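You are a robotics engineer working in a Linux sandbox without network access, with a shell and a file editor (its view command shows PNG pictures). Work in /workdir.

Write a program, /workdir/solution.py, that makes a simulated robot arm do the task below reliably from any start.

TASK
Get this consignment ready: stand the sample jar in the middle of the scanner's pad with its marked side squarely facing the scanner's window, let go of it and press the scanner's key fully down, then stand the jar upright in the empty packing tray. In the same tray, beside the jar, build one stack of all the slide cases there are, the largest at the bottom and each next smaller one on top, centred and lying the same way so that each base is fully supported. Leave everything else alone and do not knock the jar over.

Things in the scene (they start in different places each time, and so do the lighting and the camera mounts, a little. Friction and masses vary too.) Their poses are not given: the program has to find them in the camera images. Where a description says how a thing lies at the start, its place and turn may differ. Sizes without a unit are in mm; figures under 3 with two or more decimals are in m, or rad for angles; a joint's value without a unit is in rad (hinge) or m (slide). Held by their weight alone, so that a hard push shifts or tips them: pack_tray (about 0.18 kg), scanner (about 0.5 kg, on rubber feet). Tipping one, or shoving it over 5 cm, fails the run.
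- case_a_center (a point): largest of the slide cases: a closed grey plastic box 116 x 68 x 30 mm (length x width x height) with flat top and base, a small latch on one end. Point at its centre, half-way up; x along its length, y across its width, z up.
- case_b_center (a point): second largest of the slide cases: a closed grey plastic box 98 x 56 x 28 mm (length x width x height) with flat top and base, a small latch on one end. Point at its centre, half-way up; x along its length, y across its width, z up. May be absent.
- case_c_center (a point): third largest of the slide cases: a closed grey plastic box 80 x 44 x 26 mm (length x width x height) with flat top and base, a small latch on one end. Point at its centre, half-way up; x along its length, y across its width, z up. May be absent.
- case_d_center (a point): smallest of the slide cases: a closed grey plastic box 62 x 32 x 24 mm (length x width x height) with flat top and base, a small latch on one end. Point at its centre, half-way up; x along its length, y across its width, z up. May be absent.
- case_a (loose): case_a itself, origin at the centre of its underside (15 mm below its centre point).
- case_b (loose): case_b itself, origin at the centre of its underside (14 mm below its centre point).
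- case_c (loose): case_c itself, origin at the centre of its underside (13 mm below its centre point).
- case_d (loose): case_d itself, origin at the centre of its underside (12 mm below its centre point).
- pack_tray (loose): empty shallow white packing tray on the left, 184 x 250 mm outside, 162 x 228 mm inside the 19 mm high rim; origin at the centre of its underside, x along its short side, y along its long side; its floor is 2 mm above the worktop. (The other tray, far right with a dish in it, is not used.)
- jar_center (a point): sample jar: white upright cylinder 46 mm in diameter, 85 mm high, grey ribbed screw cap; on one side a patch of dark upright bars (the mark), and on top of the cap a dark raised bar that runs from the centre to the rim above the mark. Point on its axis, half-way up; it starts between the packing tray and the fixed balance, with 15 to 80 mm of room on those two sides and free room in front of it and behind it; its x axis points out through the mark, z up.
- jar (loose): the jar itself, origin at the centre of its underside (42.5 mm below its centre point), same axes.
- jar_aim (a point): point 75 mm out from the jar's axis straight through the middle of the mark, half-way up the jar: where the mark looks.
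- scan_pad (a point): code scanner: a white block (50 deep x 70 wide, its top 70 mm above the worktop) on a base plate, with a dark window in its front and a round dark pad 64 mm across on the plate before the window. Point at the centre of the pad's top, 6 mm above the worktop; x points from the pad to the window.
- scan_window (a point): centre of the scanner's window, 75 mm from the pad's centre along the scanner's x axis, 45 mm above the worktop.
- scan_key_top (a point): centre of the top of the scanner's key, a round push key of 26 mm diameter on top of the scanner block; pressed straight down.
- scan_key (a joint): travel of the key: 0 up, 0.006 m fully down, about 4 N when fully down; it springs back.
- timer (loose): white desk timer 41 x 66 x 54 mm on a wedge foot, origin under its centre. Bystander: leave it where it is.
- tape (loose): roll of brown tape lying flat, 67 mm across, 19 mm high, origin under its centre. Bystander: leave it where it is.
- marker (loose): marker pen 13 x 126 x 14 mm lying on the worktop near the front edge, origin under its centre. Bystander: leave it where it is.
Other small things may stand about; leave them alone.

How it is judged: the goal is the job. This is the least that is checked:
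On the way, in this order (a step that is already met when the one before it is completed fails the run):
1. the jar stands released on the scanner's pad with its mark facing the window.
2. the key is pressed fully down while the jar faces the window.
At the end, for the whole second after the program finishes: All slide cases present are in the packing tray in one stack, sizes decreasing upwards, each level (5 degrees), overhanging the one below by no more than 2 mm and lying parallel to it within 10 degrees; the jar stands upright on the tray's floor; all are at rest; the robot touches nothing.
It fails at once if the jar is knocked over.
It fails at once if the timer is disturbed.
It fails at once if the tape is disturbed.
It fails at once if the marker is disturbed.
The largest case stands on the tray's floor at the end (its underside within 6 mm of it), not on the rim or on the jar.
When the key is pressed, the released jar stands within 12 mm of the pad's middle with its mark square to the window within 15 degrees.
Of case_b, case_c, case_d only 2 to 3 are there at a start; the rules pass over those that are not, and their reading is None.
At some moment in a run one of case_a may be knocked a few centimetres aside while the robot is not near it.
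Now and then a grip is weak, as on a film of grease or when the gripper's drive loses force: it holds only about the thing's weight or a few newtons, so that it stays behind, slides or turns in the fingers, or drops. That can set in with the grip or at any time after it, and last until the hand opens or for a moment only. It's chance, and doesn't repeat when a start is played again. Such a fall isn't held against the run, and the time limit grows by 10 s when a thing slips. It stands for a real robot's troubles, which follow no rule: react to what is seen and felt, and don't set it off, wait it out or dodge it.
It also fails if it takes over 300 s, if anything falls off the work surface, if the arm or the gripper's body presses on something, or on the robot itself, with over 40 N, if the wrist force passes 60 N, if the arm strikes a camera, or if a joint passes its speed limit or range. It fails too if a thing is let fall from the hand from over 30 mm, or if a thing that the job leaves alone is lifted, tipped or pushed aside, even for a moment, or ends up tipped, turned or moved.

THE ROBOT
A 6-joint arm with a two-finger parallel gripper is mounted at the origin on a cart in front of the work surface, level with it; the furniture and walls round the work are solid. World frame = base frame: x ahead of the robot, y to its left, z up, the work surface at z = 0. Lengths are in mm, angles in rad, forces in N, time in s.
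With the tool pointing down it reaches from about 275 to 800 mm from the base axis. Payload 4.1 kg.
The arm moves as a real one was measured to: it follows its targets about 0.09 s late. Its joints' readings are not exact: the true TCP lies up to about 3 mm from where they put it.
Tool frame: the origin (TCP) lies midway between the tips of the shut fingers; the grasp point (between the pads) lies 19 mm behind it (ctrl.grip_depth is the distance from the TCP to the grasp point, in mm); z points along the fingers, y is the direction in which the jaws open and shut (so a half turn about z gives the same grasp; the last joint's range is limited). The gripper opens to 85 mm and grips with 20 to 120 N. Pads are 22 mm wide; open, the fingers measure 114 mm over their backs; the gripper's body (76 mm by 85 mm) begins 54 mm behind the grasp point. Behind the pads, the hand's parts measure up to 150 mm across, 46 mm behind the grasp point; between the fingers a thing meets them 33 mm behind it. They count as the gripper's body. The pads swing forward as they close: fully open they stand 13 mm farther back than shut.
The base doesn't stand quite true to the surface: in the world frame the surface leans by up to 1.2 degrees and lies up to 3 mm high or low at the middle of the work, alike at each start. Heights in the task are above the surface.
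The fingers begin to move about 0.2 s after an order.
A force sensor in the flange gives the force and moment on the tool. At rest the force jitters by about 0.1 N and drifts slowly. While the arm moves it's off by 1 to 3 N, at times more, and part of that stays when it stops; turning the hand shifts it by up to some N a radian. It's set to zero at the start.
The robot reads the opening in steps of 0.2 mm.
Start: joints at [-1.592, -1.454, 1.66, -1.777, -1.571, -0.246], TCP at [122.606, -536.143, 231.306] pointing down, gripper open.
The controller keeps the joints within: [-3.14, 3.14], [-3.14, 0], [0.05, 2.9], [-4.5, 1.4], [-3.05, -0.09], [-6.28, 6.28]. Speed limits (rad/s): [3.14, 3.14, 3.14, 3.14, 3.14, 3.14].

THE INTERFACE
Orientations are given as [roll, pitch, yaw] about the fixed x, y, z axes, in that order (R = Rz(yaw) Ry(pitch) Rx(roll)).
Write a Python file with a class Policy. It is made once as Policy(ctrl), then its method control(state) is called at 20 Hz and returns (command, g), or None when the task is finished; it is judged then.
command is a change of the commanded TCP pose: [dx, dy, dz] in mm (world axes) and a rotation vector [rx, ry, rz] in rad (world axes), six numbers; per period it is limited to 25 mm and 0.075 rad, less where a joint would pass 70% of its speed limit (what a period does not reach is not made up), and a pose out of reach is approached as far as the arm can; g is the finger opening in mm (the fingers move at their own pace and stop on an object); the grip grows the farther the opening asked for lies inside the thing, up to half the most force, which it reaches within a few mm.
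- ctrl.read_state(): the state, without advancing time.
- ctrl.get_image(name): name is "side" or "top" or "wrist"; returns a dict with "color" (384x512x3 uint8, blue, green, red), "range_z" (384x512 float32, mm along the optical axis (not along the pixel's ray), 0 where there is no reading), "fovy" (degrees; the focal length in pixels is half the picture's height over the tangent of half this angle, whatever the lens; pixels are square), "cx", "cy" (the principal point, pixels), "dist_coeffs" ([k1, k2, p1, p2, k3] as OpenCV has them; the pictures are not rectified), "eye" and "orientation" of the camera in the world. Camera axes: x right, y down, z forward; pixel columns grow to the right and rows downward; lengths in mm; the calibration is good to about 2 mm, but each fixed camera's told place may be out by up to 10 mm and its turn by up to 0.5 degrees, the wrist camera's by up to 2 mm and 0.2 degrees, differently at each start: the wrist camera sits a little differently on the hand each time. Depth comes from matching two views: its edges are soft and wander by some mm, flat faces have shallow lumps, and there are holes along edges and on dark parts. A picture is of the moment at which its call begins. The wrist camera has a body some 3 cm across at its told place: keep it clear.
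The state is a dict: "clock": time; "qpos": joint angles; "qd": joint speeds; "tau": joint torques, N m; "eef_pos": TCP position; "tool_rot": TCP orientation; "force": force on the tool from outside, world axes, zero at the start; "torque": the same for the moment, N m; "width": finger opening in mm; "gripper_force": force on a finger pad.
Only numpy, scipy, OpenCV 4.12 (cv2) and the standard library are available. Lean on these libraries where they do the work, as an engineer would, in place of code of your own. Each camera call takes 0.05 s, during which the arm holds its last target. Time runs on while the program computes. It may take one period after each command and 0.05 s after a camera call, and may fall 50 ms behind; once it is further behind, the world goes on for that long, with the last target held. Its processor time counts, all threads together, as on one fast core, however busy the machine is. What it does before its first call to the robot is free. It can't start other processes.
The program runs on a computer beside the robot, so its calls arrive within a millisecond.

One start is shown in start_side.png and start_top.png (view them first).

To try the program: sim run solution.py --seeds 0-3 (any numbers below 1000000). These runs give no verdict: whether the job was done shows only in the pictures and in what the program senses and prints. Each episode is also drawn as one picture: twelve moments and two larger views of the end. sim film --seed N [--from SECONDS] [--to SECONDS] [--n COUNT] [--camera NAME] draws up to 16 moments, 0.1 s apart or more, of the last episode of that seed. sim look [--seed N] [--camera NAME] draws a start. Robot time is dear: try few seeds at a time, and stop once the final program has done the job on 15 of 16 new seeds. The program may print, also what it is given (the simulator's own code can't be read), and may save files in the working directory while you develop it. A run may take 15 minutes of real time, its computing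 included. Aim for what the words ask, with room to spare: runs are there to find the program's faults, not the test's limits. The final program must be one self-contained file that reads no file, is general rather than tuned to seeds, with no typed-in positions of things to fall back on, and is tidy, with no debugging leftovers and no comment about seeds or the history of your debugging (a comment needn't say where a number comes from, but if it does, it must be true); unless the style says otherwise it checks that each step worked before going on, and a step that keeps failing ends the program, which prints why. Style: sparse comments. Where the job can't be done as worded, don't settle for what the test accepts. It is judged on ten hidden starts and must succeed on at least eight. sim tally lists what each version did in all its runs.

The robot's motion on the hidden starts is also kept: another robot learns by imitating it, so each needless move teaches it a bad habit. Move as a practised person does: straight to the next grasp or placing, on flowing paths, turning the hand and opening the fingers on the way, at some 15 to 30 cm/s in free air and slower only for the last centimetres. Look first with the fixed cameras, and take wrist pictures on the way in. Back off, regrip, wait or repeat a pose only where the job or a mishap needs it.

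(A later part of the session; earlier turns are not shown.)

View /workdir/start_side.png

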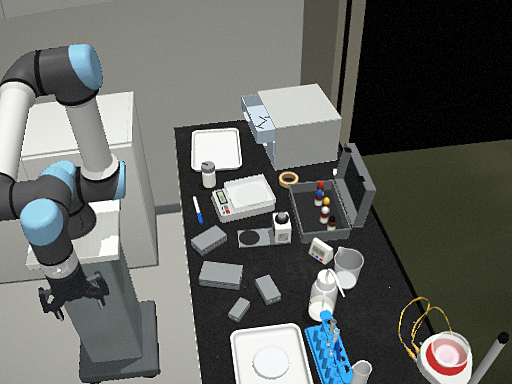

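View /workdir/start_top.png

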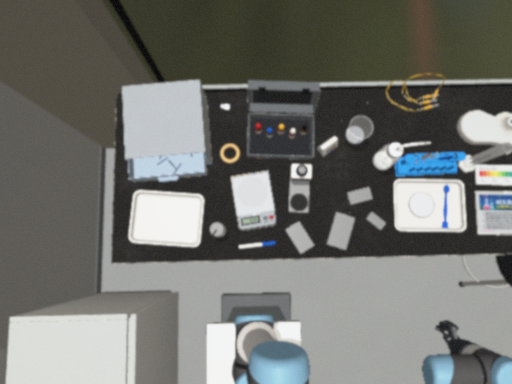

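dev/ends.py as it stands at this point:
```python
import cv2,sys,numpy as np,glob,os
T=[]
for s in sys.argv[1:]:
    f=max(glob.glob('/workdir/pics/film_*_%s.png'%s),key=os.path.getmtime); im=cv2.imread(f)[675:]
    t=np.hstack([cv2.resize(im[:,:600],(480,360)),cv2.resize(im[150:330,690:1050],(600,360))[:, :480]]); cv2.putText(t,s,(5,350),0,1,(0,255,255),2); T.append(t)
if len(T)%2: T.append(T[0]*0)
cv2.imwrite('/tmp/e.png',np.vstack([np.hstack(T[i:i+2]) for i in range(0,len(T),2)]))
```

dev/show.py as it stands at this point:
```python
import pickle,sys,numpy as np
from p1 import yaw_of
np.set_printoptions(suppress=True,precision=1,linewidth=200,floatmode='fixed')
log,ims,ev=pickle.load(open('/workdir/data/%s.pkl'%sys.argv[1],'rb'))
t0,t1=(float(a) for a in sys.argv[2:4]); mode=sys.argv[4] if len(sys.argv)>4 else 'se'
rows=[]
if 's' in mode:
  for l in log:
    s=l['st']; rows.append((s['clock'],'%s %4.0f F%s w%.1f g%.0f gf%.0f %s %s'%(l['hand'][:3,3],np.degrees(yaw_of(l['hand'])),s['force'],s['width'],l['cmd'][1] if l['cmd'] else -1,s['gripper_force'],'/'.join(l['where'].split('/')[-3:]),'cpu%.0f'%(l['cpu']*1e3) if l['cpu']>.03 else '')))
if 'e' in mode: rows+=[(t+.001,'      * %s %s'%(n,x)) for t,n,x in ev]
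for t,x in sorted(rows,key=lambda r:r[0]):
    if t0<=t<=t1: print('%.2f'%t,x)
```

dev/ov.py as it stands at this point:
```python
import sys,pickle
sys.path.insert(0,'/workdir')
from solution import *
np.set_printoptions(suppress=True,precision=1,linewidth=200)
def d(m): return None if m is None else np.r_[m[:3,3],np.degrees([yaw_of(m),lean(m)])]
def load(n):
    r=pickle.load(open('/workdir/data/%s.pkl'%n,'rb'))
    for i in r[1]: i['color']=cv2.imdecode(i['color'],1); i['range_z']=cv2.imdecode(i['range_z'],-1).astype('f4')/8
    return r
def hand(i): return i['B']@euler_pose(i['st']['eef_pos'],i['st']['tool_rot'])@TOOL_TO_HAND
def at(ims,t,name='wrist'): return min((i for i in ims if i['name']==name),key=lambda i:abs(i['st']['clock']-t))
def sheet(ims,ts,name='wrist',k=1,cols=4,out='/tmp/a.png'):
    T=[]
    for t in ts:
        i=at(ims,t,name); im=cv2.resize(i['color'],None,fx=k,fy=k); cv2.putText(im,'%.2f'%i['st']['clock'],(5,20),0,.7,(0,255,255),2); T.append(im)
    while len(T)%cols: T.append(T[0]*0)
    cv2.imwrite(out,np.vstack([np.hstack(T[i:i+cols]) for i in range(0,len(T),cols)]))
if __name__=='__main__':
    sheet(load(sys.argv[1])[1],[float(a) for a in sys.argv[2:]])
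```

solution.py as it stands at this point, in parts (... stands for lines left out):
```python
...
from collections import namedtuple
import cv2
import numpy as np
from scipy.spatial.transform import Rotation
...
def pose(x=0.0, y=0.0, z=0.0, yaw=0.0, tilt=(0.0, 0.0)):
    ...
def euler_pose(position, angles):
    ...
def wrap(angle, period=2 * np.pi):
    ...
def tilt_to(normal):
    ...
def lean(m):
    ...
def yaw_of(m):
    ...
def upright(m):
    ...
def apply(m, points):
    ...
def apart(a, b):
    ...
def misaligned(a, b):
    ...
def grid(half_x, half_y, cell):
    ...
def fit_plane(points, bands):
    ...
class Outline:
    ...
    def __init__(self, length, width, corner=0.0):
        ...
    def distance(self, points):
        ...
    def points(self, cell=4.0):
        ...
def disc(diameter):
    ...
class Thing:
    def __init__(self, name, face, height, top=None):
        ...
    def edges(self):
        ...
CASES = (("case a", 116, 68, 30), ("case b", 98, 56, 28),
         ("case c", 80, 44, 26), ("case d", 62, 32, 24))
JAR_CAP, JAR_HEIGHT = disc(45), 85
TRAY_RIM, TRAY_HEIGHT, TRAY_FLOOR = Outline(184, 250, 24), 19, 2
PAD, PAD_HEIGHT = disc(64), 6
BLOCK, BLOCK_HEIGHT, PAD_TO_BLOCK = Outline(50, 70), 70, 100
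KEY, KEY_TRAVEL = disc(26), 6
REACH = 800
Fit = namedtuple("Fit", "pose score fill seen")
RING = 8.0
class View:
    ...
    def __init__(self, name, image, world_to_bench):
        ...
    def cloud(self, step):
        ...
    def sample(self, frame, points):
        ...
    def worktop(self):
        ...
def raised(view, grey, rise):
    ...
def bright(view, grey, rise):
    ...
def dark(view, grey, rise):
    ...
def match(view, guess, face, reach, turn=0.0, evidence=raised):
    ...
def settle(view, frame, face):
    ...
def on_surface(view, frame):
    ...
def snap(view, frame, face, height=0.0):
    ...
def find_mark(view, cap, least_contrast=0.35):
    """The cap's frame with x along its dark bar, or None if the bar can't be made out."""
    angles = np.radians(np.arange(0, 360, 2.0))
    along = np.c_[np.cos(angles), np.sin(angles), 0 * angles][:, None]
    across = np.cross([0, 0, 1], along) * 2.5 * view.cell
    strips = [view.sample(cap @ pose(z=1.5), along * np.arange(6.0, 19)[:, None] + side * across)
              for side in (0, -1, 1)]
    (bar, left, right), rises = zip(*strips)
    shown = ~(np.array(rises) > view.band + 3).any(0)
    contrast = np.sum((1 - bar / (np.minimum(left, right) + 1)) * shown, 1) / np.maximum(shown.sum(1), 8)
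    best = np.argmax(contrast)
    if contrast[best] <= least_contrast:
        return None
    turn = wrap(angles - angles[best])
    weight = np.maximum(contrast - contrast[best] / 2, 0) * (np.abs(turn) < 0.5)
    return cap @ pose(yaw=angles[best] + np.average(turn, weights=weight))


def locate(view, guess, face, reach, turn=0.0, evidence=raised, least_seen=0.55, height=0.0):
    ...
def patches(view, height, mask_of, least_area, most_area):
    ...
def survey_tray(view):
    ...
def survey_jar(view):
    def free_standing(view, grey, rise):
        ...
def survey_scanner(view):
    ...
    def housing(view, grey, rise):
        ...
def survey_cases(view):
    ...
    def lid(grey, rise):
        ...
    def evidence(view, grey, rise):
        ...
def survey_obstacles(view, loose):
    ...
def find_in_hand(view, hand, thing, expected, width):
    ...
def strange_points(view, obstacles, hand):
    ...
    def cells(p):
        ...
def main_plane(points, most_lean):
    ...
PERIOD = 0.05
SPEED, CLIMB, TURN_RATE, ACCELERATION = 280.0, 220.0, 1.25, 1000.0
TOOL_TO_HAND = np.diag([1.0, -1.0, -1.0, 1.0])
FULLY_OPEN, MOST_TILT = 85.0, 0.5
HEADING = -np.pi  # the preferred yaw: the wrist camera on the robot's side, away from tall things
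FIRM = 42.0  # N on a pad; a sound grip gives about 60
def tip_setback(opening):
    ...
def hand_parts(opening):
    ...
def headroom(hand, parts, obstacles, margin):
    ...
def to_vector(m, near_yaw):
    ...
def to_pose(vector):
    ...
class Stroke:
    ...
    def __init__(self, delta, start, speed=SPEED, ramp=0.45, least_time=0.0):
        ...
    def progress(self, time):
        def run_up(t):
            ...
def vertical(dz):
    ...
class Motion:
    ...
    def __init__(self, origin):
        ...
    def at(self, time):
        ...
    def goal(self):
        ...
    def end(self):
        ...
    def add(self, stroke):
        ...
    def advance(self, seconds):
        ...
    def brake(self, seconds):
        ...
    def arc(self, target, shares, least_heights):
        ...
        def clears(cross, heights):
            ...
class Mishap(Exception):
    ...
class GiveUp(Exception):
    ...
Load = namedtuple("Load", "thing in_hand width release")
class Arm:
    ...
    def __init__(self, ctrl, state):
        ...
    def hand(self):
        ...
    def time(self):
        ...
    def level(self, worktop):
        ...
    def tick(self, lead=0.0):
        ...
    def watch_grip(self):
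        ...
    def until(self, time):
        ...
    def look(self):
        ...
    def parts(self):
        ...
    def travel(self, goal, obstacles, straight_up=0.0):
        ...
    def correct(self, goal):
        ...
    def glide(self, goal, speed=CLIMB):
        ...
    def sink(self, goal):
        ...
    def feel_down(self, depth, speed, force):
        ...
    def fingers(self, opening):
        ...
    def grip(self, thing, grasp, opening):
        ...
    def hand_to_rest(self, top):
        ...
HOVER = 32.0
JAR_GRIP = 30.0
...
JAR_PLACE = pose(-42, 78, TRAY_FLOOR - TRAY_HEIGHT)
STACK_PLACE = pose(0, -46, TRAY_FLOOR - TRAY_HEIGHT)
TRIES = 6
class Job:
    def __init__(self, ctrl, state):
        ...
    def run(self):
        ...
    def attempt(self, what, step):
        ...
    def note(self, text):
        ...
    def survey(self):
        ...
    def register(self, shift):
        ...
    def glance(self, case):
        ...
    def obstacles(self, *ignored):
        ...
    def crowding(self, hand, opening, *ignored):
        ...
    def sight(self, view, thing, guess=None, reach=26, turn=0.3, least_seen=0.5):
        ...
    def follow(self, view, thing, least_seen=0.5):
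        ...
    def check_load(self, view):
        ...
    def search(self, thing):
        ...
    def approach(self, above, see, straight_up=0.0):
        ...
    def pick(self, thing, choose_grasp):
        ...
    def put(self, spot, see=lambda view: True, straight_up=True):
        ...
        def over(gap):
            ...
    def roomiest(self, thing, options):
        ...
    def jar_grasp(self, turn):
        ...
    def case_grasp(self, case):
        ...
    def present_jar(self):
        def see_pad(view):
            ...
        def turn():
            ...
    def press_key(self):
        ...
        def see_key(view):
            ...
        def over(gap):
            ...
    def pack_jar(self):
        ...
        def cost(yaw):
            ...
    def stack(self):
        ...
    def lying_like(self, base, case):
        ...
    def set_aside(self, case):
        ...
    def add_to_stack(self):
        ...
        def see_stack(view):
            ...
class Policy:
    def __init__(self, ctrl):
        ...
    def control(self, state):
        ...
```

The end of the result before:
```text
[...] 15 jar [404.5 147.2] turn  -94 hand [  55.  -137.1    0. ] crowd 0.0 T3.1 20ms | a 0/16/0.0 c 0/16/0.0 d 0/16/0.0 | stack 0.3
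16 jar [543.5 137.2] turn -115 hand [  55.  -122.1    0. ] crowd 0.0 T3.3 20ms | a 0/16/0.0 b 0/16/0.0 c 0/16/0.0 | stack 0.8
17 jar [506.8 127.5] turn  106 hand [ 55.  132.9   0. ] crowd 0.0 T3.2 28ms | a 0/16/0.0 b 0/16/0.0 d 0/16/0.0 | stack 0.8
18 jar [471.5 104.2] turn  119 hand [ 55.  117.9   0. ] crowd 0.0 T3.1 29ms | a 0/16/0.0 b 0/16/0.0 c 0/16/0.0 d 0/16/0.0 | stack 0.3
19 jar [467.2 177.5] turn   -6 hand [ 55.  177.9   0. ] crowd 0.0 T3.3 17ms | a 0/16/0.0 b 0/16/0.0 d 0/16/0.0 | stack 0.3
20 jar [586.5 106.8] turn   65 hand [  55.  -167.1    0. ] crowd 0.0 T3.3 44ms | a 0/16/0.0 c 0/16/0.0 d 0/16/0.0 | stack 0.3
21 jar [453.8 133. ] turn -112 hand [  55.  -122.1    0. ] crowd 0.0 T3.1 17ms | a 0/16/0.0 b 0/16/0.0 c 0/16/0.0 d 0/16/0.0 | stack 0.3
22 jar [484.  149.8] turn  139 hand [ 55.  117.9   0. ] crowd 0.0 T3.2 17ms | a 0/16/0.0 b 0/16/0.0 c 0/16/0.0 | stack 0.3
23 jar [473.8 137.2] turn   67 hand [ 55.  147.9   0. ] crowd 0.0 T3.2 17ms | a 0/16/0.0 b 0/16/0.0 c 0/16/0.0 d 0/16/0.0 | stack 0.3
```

```bash
cd /workdir; sim run dev/trial.py --seeds 5,8,11,13-17 2>&1| grep -v -E "picture|printed"
```

```text
seed 5: ran (38.93 s, 0.38 s of it while the program computed)
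  peaks (forces smoothed over 0.04 s; joint_speed as a share of its limit): {'wrist_N': 14.88, 'joint_speed': 0.55}
    28.6 s: the stack has moved by 31 mm
    28.6 s: the goal has moved
    Done.
    REC r3327323978
    tray [499.1 343.9  19.   -4.1   0. ] pad ['L64 [ 561.4 -171.2    5.8  -20.4    0.1]'] maxcpu 79
    r[-41.5  78.2  68.1  -2.1] a[ 32.5 -56.6  13.4   8.4] b[  32.4  -56.9   41.1 -172.6] c[  32.5  -56.9   67.  -173.2]
seed 8: ran (46.55 s, 0.4 s of it while the program computed)
  peaks (forces smoothed over 0.04 s; joint_speed as a share of its limit): {'wrist_N': 17.51, 'joint_speed': 0.57}
    34.5 s: the stack has moved by 7 mm
    34.8 s: the stack has moved by 4 mm
    Done.
    REC r3366960458
    tray [498.  339.5  19.    5.    0. ] pad ['L64 [ 576.9 -190.9    6.   -10.8    0.6]'] maxcpu 86
    r[-41.8  77.9  66.7  28.4] a[  5.2 -43.9  13.   -0.6] b[  5.  -44.7  40.6 179.5] c[  4.7 -44.3  66.   -1.9] d[  5.5 -44.3  89.9 177.5]
seed 11: ran (43.45 s, 0.35 s of it while the program computed)
  peaks (forces smoothed over 0.04 s; joint_speed as a share of its limit): {'wrist_N': 14.35, 'joint_speed': 0.59}
    26.7 s: the grip on case b is weak
    26.8 s: case b slipped out of the fingers
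    29.0 s: the grip on case b is weak
    29.1 s: case b slipped out of the fingers
    33.3 s: the stack has moved by 35 mm
    33.3 s: the goal has moved
    Done.
    REC r3377766294
    weak 8 [(26.62, 'case b', 21), (26.68, 'case b', 10), (26.73, 'case b', 7), (26.77, 'case b', 3)] (29.02, 'case b', 4)
    tray [525.2 313.9  19.   -8.1   0. ] pad ['L64 [ 560.  -186.2    6.1  -13.7    0.4]'] maxcpu 74
    r[-41.4  78.6  66.5 -95.6] a[-17.6 -16.3  11.9 178.9] b[-17.1 -16.8  39.8  -2.2] c[-16.8 -16.9  65.7 176.9]
seed 13: ran (47.43 s, 0.38 s of it while the program computed)
  peaks (forces smoothed over 0.04 s; joint_speed as a share of its limit): {'wrist_N': 15.56, 'joint_speed': 0.59}
    Done.
    REC r3340691318
    tray [539.3 327.6  19.   -3.6   0. ] pad ['L64 [ 568.7 -258.1    6.5   -5.1    0.2]'] maxcpu 92
    r[ -41.6   78.8   67.6 -150.1] a[   0.   -51.1   13.2 -179.5] b[   0.2  -50.4   41.  -180. ] c[  0.4 -50.3  66.8 179.2] d[  0.5 -50.4  90.7  -0.8]
seed 14: ran (43.25 s, 0.4 s of it while the program computed)
  peaks (forces smoothed over 0.04 s; joint_speed as a share of its limit): {'wrist_N': 17.96, 'joint_speed': 0.54}
    29.2 s: the stack is not where it was
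    Done.
    REC r3387741457
    tray [551.1 324.5  19.    6.7   0. ] pad ['L64 [ 504.9 -264.3    5.8    4.4    0.4]'] maxcpu 75
    r[-41.8  77.9  68.8  12.5] a[  6.1 -82.2  12.8  -0.3] b[  5.7 -82.   41.1  -0.5] d[  6.2 -82.2  65.4  -2.4]
seed 15: ran (38.87 s, 0.32 s of it while the program computed)
  peaks (forces smoothed over 0.04 s; joint_speed as a share of its limit): {'wrist_N': 18.25, 'joint_speed': 0.49}
    35.1 s: the stack has moved by 32 mm
    Done.
    REC r3417937291
    tray [544.9 323.1  19.   -7.6   0. ] pad ['L64 [ 557.3 -172.5    5.3   14.4    0.6]'] maxcpu 72
    r[-41.9  78.3  65.6  65.1] a[-27.7 -54.7  10.8  -1.5] c[-28.5 -57.2  36.8 177.7] d[-28.6 -58.2  60.9 177.7]
seed 16: ran (60.88 s, 0.53 s of it while the program computed)
  peaks (forces smoothed over 0.04 s; joint_speed as a share of its limit): {'wrist_N': 18.09, 'joint_speed': 0.68}
    14.4 s: the jar did not stay where it was put
    17.8 s: the jar did not stay where it was put
    21.6 s: the jar did not stay where it was put
    25.5 s: the jar did not stay where it was put
    Done.
    REC r3453109863
    tray [506.4 337.9  19.   -2.8   0. ] pad ['L64 [ 562.1 -170.7    5.3   -6.4    0.2]'] maxcpu 86
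    r[-41.6  78.3  67.8 -48.8] a[  0.6 -48.9  12.2   0.5] b[  0.9 -49.3  40.3 179.4] c[  1.2 -49.   66.4  -1.7] d[  1.5 -49.5  90.6 179.2]
seed 17: ran (37.85 s, 0.35 s of it while the program computed)
  peaks (forces smoothed over 0.04 s; joint_speed as a share of its limit): {'wrist_N': 14.94, 'joint_speed': 0.66}
    26.9 s: the stack has moved by 45 mm
    26.9 s: the goal has moved
    27.2 s: case b has moved in the fingers
    27.3 s: case b has moved in the fingers
    Done.
    REC r3428031787
    weak 20 [(27.04, 'case b', 31), (27.09, 'case b', 30), (27.14, 'case b', 30), (27.19, 'case b', 30)] (28.19, 'case b', 30)
    tray [503.5 347.8  19.   -1.9   0. ] pad ['L64 [ 564.3 -143.6    5.7   -5.2    0.2]'] maxcpu 64
    r[-41.6  78.6  67.2 -48.4] a[ -24.5  -82.2   12.5 -179.9] b[-24.5 -83.3  40.4  -1.6] d[-24.2 -83.3  64.3  -2.1]
8 run
```

```bash
cd /workdir/dev; python3 ends.py 5 8 11 13 14 15 16 17; python3 show.py r3453109863 13 27 e | head -40; python3 show.py r3428031787 26 28.5 | grep -v -E "match"; python3 show.py r3387741457 28 33 e | grep L116; python3 ov.py r3453109863 14.4 15 15.5 17.8; cp /tmp/a.png /tmp/b.png;  python3 ov.py r3428031787 26.9 27.2 27.35 28.5; python3 -c "
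import cv2,numpy as np; cv2.imwrite('/tmp/a.png',np.vstack([cv2.imread('/tmp/b.png'),cv2.imread('/tmp/a.png')]))"
```

View /tmp/e.png

View /tmp/a.png

```text
13.23       * match L45 score 0.84 fill 1.00 seen 0.86 0ms
13.23       * locate L45 [473.4 385.8 120.3 -47.7   0.1] 4ms
13.23       * find_in_hand the jar [  0.5   0.4  29.6 119.1   0. ] 4ms
13.23       * find_mark [473.4 385.8 120.3 -48.5   0.1] 0ms
14.43       * match L45 score 0.94 fill 1.00 seen 1.00 3ms
14.43       * locate L45 [468.6 418.2  86.7 -51.    0.2] 3ms
14.43       * find_mark None 0ms
15.03       * match L45 score 0.93 fill 1.00 seen 0.99 2ms
15.03       * locate L45 [469.  418.3  86.7   0.    0.4] 3ms
15.03       * find_mark [469.  418.3  86.7 -50.    0.4] 2ms
15.08       * match L45 score 0.93 fill 1.00 seen 0.99 0ms
15.08       * locate L45 [468.8 418.2  86.7 -50.    0.2] 4ms
15.08       * find_mark [468.8 418.2  86.7 -49.8   0.2] 0ms
16.58       * match L45 score 0.86 fill 1.00 seen 0.87 0ms
16.58       * locate L45 [468.4 417.5  95.9 -49.8   0.2] 4ms
16.58       * find_in_hand the jar [  0.1   0.5  29.5 119.3   0.1] 4ms
16.58       * find_mark [468.4 417.5  95.9 -51.6   0.2] 0ms
17.78       * match L45 score 0.92 fill 1.00 seen 0.99 0ms
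17.78       * locate L45 [468.  417.8  86.8 -51.6   0.2] 4ms
17.78       * find_mark None 0ms
18.38       * match L45 score 0.93 fill 1.00 seen 0.99 1ms
18.38       * locate L45 [468.3 417.8  86.7  -0.    0.6] 1ms
18.38       * find_mark None 0ms
18.88       * match L45 score 0.92 fill 1.00 seen 0.99 0ms
18.88       * locate L45 [468.4 417.9  86.8  -0.    0.3] 2ms
18.88       * find_mark [468.4 417.9  86.8 -51.5   0.3] 0ms
19.18       * match L45 score 0.94 fill 1.00 seen 1.00 4ms
19.18       * locate L45 [468.4 417.7  86.4 -51.5   0.4] 4ms
19.18       * find_mark [468.4 417.7  86.4 -51.3   0.4] 0ms
20.43       * match L45 score 0.87 fill 1.00 seen 0.88 0ms
20.43       * locate L45 [467.8 416.9  95.9 -51.3   0.2] 4ms
20.43       * find_in_hand the jar [  0.3   0.5  29.8 117.6   0.1] 4ms
20.43       * find_mark [467.8 416.9  95.9 -51.4   0.2] 0ms
21.63       * match L45 score 0.93 fill 1.00 seen 0.99 0ms
21.63       * locate L45 [468.3 418.2  86.7 -51.4   0.1] 4ms
21.63       * find_mark None 0ms
22.23       * match L45 score 0.94 fill 1.00 seen 0.98 0ms
22.23       * locate L45 [468.7 418.2  86.7  -0.    0.3] 3ms
22.23       * find_mark None 0ms
22.73       * match L45 score 0.95 fill 1.00 seen 0.99 0ms
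26.04 [ 443.9 -124.9   85.2] -174 F[ 3.3 -1.2  0.3] w54.9 g41 gf64 add_to_stack/put/approach 
26.09 [ 445.7 -111.5   88.1] -174 F[ 2.3 -2.4  0.1] w54.9 g41 gf64 add_to_stack/put/approach 
26.14 [447.6 -97.7  89.4] -174 F[ 2.2 -2.2 -1.6] w54.9 g41 gf64 add_to_stack/put/approach 
26.19 [449.4 -83.8  89.7] -174 F[ 2.5 -1.4 -1.6] w54.9 g41 gf64 add_to_stack/put/approach 
26.24 [451.2 -69.9  89.8] -175 F[ 1.7 -1.6 -1.6] w54.9 g41 gf64 add_to_stack/put/approach 
26.29 [453.1 -56.1  89.8] -175 F[ 2.3 -0.9 -0.8] w54.9 g41 gf64 add_to_stack/put/approach 
26.34 [455.0 -42.2  89.7] -175 F[ 2.3 -1.8 -1.4] w54.9 g41 gf64 add_to_stack/put/approach 
26.39 [456.9 -28.3  89.7] -175 F[ 2.2 -1.9 -1.2] w54.9 g41 gf64 add_to_stack/put/approach 
26.44 [458.8 -14.4  89.7] -176 F[ 1.2 -0.6 -1.1] w54.9 g41 gf64 add_to_stack/put/approach 
26.49 [460.8  -0.6  89.7] -176 F[ 1.1 -0.6 -0.4] w54.9 g41 gf64 add_to_stack/put/approach 
26.54 [462.7  13.3  89.7] -176 F[ 2.0 -1.3 -0.2] w54.9 g41 gf64 add_to_stack/put/approach 
26.59 [464.6  27.1  89.7] -177 F[ 2.1 -1.0  0.2] w54.9 g41 gf64 add_to_stack/put/approach 
26.64 [466.5  41.0  89.7] -177 F[ 2.6 -1.9 -1.0] w54.9 g41 gf64 add_to_stack/put/approach 
26.69 [468.4  54.9  89.5] -177 F[ 2.2 -1.4 -0.0] w54.9 g41 gf64 add_to_stack/put/approach 
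26.74 [470.4  68.7  89.0] -177 F[ 1.9 -0.8 -0.6] w54.9 g41 gf64 add_to_stack/put/approach 
26.79 [472.3  82.6  88.1] -178 F[ 3.0 -1.1 -0.2] w54.9 g41 gf64 add_to_stack/put/approach 
26.84 [474.2  96.4  86.6] -178 F[ 1.0 -0.7 -0.6] w54.9 g41 gf64 add_to_stack/put/approach 
26.89 [476.1 110.3  85.0] -178 F[ 1.6 -0.4 -2.0] w54.9 g41 gf65 put/approach/look 
26.94 [478.1 124.6  83.2] -178 F[ 1.6 -3.1 -0.5] w55.1 g41 gf51 add_to_stack/put/approach cpu50
26.94       * locate L98 [478.8 124.6 110.1   1.7   0.1] 4ms
26.94       * find_in_hand case b [  -0.7   -0.    26.9 -179.8    0.1] 4ms
26.94       * locate L116 None 8ms
26.94       * locate L116 [474.8 266.4  31.7 177.6   0.2] 28ms
27.04 [481.5 150.8  79.9] -179 F[ 2.2 -4.2 -1.8] w55.4 g41 gf31 put/approach/until 
27.09 [482.9 161.9  79.8] -179 F[ 2.5 -0.6 -3.0] w55.4 g41 gf30 put/approach/until 
27.14 [484.1 171.6  81.8] -179 F[ 2.9  0.3 -3.6] w55.4 g41 gf30 put/approach/look 
27.19 [484.7 177.4  86.3] -179 F[ 2.2 -0.7 -3.5] w55.4 g41 gf30 add_to_stack/put/approach 
27.19       * locate L98 [481.6 177.6 113.4   1.1   0.1] 4ms
27.19       * find_in_hand case b [   3.2   -0.2   27.  -179.5    0.1] 4ms
27.19       * locate L116 [476.1 266.7  31.7 177.9   0.2] 16ms
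27.29 [485.7 182.4  97.8] -180 F[ 2.2 -3.2 -0.5] w55.4 g41 gf30 put/approach/look 
27.34 [485.9 186.2 100.2] -180 F[ 1.3 -4.6  1.1] w55.4 g41 gf30 put/approach/look 
27.34       * locate L98 [486.5 186.5 127.2   0.4   0.1] 4ms
27.34       * find_in_hand case b [  -0.7   -0.4   27.  -179.8    0.1] 4ms
27.34       * locate L116 [476.1 266.5  31.5 177.8   0.2] 16ms
27.44 [486.4 199.1  97.5]  180 F[ 3.5 -7.6  1.6] w55.4 g41 gf30 add_to_stack/put/approach cpu31
27.44       * locate L98 [487.1 199.1 124.5   0.1   0.1] 8ms
27.44       * find_in_hand case b [  -0.7   -0.    27.  -179.7    0.1] 9ms
27.44       * locate L116 [476.3 266.9  31.4 177.8   0.1] 15ms
27.54 [484.1 218.6  87.1]  179 F[ 2.9 -4.8  0.6] w55.4 g41 gf30 put/approach/look 
27.59 [482.3 230.3  81.1]  179 F[ 2.3 -2.7 -0.7] w55.4 g41 gf30 add_to_stack/put/sink 
27.59       * locate L98 [482.9 230.5 108.1  -0.8   0. ] 4ms
27.59       * find_in_hand case b [  -0.7   -0.2   27.  -179.5    0.1] 8ms
27.59       * locate L116 [476.3 267.   31.4 177.2   0.1] 12ms
27.69 [477.5 251.0  68.4]  178 F[ 1.4 -2.4  0.6] w55.4 g41 gf30 add_to_stack/put/sink 
27.74 [477.0 257.7  62.7]  178 F[ 2.2 -0.3  0.6] w55.4 g41 gf30 add_to_stack/put/sink 
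27.79 [476.1 262.8  55.4]  177 F[ 1.5 -0.2 -0.3] w55.4 g41 gf30 add_to_stack/put/sink 
27.84 [475.7 265.5  48.4]  177 F[ 2.0 -0.4 -1.2] w55.4 g41 gf30 add_to_stack/put/feel_down 
27.89 [475.4 266.5  42.3]  177 F[ 2.3 -1.1 -2.3] w55.4 g41 gf30 add_to_stack/put/feel_down 
27.94 [475.2 266.7  38.0]  177 F[ 3.3 -1.8 -2.5] w55.4 g41 gf30 add_to_stack/put/feel_down 
27.99 [475.3 266.8  35.6]  177 F[ 2.8 -2.0 -2.0] w55.4 g41 gf30 add_to_stack/put/feel_down 
28.04 [475.3 266.7  34.4]  177 F[ 2.3 -1.7 -1.5] w55.4 g41 gf30 add_to_stack/put/feel_down 
28.09 [475.4 266.8  33.7]  177 F[ 2.0 -1.2 -1.2] w55.4 g41 gf30 add_to_stack/put/feel_down 
28.14 [475.5 266.8  33.1]  177 F[ 1.9 -1.4 -0.7] w55.4 g41 gf30 add_to_stack/put/feel_down 
28.19 [475.5 266.8  32.5]  177 F[ 1.9 -1.5 -1.2] w55.4 g41 gf30 add_to_stack/put/feel_down 
28.24 [475.6 266.8  32.0]  177 F[ 1.3 -2.2  3.5] w55.4 g72 gf30 add_to_stack/put/fingers 
28.29 [475.7 266.8  31.6]  177 F[ 1.3 -2.6  3.5] w55.4 g72 gf30 add_to_stack/put/fingers 
28.34 [475.8 266.8  31.4]  177 F[ 1.3 -2.8  3.5] w55.4 g72 gf30 add_to_stack/put/fingers 
28.39 [475.8 266.8  31.3]  177 F[ 1.4 -2.7  3.8] w55.4 g72 gf30 add_to_stack/put/fingers 
28.44 [475.8 266.8  31.2]  177 F[ 1.3 -2.8  3.7] w55.4 g72 gf30 add_to_stack/put/fingers 
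28.49 [475.7 266.8  31.1]  177 F[ 1.9 -1.8  0.9] w61.4 g72 gf0 add_to_stack/put/fingers 
28.27       * match L116 score 0.84 fill 0.88 seen 0.32 8ms
28.27       * locate L116 None 8ms
28.27       * match L116 score 0.94 fill 1.00 seen 0.31 20ms
28.27       * locate L116 None 20ms
28.52       * match L116 score 0.85 fill 0.87 seen 0.30 8ms
28.52       * locate L116 None 8ms
28.52       * match L116 score 0.87 fill 0.89 seen 0.39 24ms
28.52       * locate L116 None 24ms
28.77       * match L116 score 0.63 fill 0.76 seen 0.34 7ms
28.77       * locate L116 None 7ms
28.77       * match L116 score 0.96 fill 1.00 seen 0.36 28ms
28.77       * locate L116 None 28ms
28.97       * match L116 score 0.62 fill 0.75 seen 0.35 8ms
28.97       * locate L116 None 8ms
28.97       * match L116 score 0.96 fill 1.00 seen 0.36 24ms
28.97       * locate L116 None 24ms
29.17       * match L116 score 0.65 fill 0.84 seen 0.36 8ms
29.17       * locate L116 None 8ms
29.17       * match L116 score 0.98 fill 1.00 seen 0.36 24ms
29.17       * locate L116 None 24ms
30.87       * match L116 score 0.94 fill 1.00 seen 0.65 43ms
30.87       * locate L116 [566.  244.3  32.1   6.8   0.3] 47ms
31.62       * match L116 score 0.78 fill 0.70 seen 0.47 12ms
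31.62       * locate L116 None 12ms
31.62       * match L116 score 0.76 fill 0.62 seen 0.49 24ms
31.62       * locate L116 None 24ms
31.87       * match L116 score 0.97 fill 1.00 seen 0.31 12ms
31.87       * locate L116 None 12ms
31.87       * match L116 score 0.64 fill 0.34 seen 0.53 23ms
31.87       * locate L116 None 23ms
32.12       * match L116 score 0.73 fill 0.50 seen 0.41 8ms
32.12       * locate L116 None 8ms
32.12       * match L116 score 0.70 fill 0.41 seen 0.43 24ms
32.12       * locate L116 None 24ms
```

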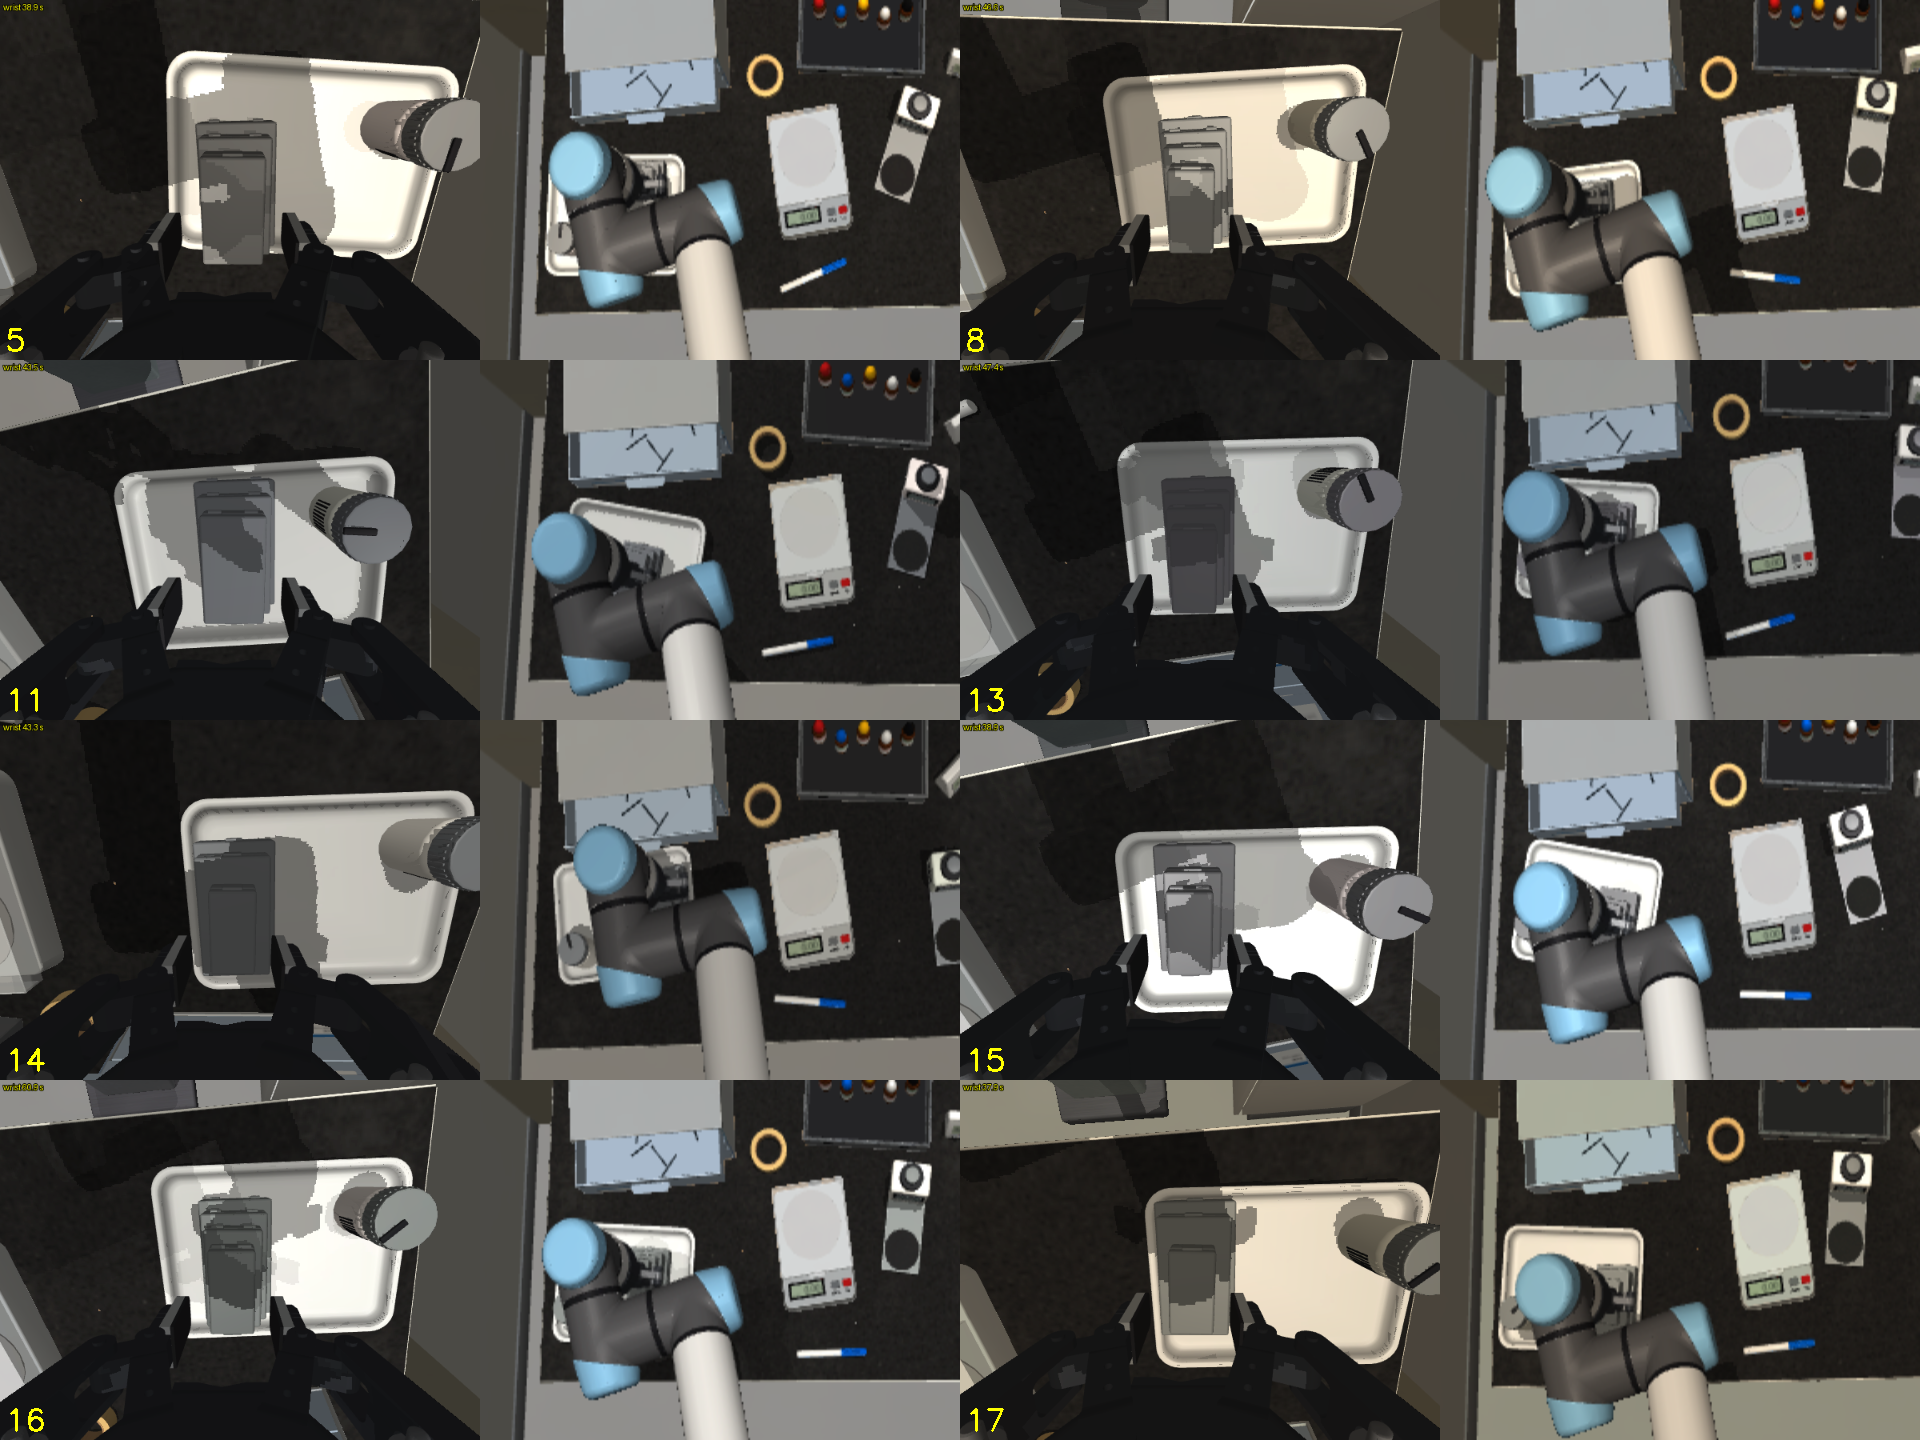

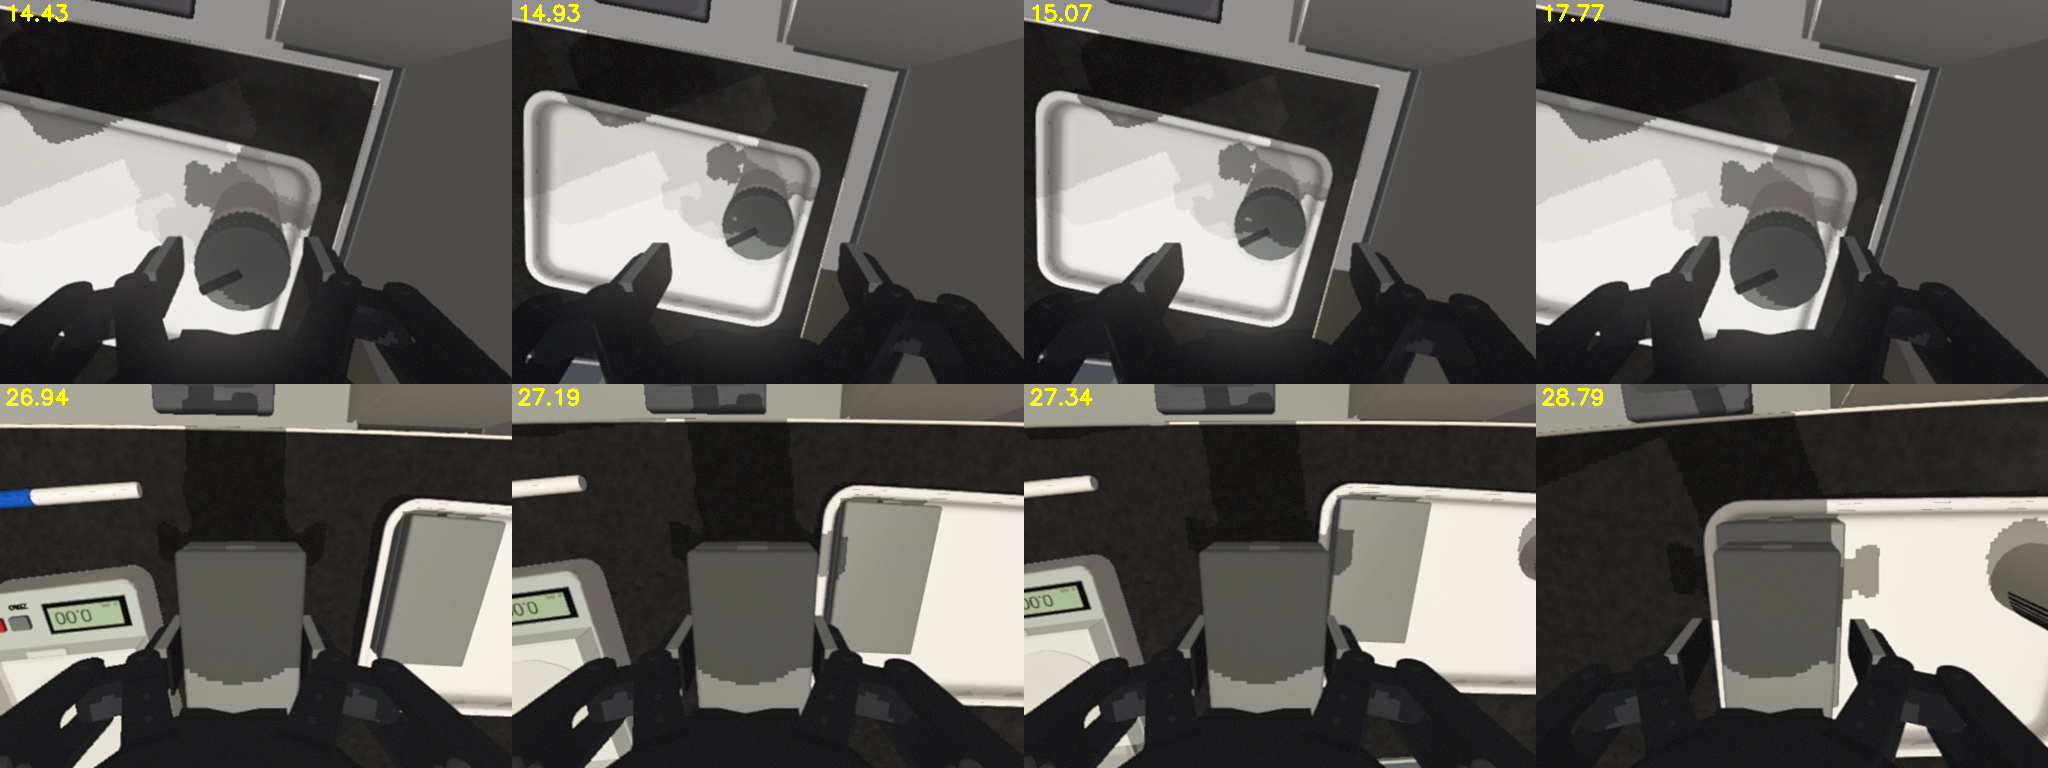

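```bash
cd /workdir/dev; python3 - <<'E'
from ov import *
log,ims,ev=load('r3387741457')
ts=[28.27,28.52,28.77,30.8,31.62,31.87,32.12,33.3]
sheet(ims,ts); a=cv2.imread('/tmp/a.png'); T=[]
for t in ts:
    i=at(ims,t); v=View('wrist',i,i['B']); g,r=v.sample(pose(566,244.3,32.1,np.radians(96.8)),grid(63.9,127.9,.5).clip(-200,200))
    c=cv2.applyColorMap(np.clip(np.nan_to_num(r)*6+128,0,255).astype('u1'),cv2.COLORMAP_TURBO); c[np.isnan(r)]=0; T.append(c[:512,:256]); print(d(hand(i)))
cv2.imwrite('/tmp/a.png',np.vstack([a,np.hstack(T)]))
import glob,os,solution as S,inspect
src=inspect.getsource(S.find_mark).replace("    if contrast[best] <=","    CS.append((contrast[best],np.max(contrast*(np.abs(wrap(angles-angles[best]))>.6))))\n    if contrast[best] <=")
S.CS=[]; exec(src,S.__dict__)
for f in sorted(glob.glob('../data/r*.pkl')):
    log,ims,ev=load(os.path.basename(f)[:-4]); S.CS.clear()
    for t,n,x in ev:
        if n=='locate' and x.startswith('L45 ['):
            p=[float(k) for k in x[5:x.index(']')].split()]; i=at(ims,t); S.find_mark(View('wrist',i,i['B']),pose(*p[:3]))
    c=np.array(S.CS); print(f,np.sort(c[:,0])[:4].round(2).tolist(),'median',np.median(c[:,0]).round(2),'2nd',c[:,1].max().round(2))
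E
```

View /tmp/a.png

```text
[ 557.   247.1  219.9 -170.9    0.1]
[ 556.8  277.6  170.6 -173.4    0. ]
[ 556.9  278.8  115.6 -173.5    0. ]
[ 556.6  168.7  160.7 -173.6    0.1]
[ 564.5  227.8  216.9 -173.7    0.2]
[ 566.2  243.7  173.2 -173.6    0.1]
[ 566.1  243.7  118.2 -173.6    0.1]
[ 565.6  243.6   36.5 -173.6    0. ]
../data/r2374165488.pkl [0.73, 0.74, 0.75, 0.75] median 0.76 2nd 0.21
../data/r2375971947.pkl [0.71, 0.72, 0.74, 0.75] median 0.76 2nd 0.03
../data/r2377054930.pkl [0.54, 0.58, 0.6, 0.62] median 0.65 2nd 0.03
../data/r2377493051.pkl [0.69, 0.7, 0.7, 0.72] median 0.73 2nd 0.03
../data/r2430161214.pkl [0.75, 0.76, 0.76, 0.76] median 0.77 2nd 0.04
../data/r2447109258.pkl [0.69, 0.69, 0.69, 0.69] median 0.71 2nd 0.03
../data/r2453753646.pkl [0.69, 0.74, 0.77, 0.77] median 0.78 2nd 0.02
../data/r2457403065.pkl [0.01, 0.46, 0.53, 0.57] median 0.59 2nd 0.07
../data/r2856961612.pkl [0.02, 0.03, 0.03, 0.04] median 0.71 2nd 0.13
../data/r2891798300.pkl [0.73, 0.73, 0.75, 0.75] median 0.76 2nd 0.14
../data/r2894456844.pkl [0.7, 0.7, 0.7, 0.7] median 0.73 2nd 0.03
../data/r2943756968.pkl [0.47, 0.53, 0.54, 0.56] median 0.58 2nd 0.06
../data/r2951079992.pkl [0.75, 0.76, 0.76, 0.76] median 0.77 2nd 0.04
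../data/r2960167446.pkl [0.01, 0.74, 0.74, 0.74] median 0.76 2nd 0.02
../data/r3020630366.pkl [0.67, 0.69, 0.69, 0.7] median 0.73 2nd 0.22
../data/r3327323978.pkl [0.61, 0.64, 0.73, 0.74] median 0.76 2nd 0.02
../data/r3340691318.pkl [0.57, 0.59, 0.59, 0.59] median 0.62 2nd 0.03
../data/r3366960458.pkl [0.72, 0.75, 0.77, 0.77] median 0.77 2nd 0.02
../data/r3377766294.pkl [0.24, 0.65, 0.68, 0.69] median 0.73 2nd 0.08
../data/r3387741457.pkl [0.44, 0.46, 0.51, 0.51] median 0.58 2nd 0.08
../data/r3417937291.pkl [0.44, 0.5, 0.52, 0.54] median 0.57 2nd 0.02
../data/r3428031787.pkl [0.72, 0.73, 0.73, 0.74] median 0.75 2nd 0.06
../data/r3453109863.pkl [0.33, 0.35, 0.35, 0.35] median 0.48 2nd 0.05
```

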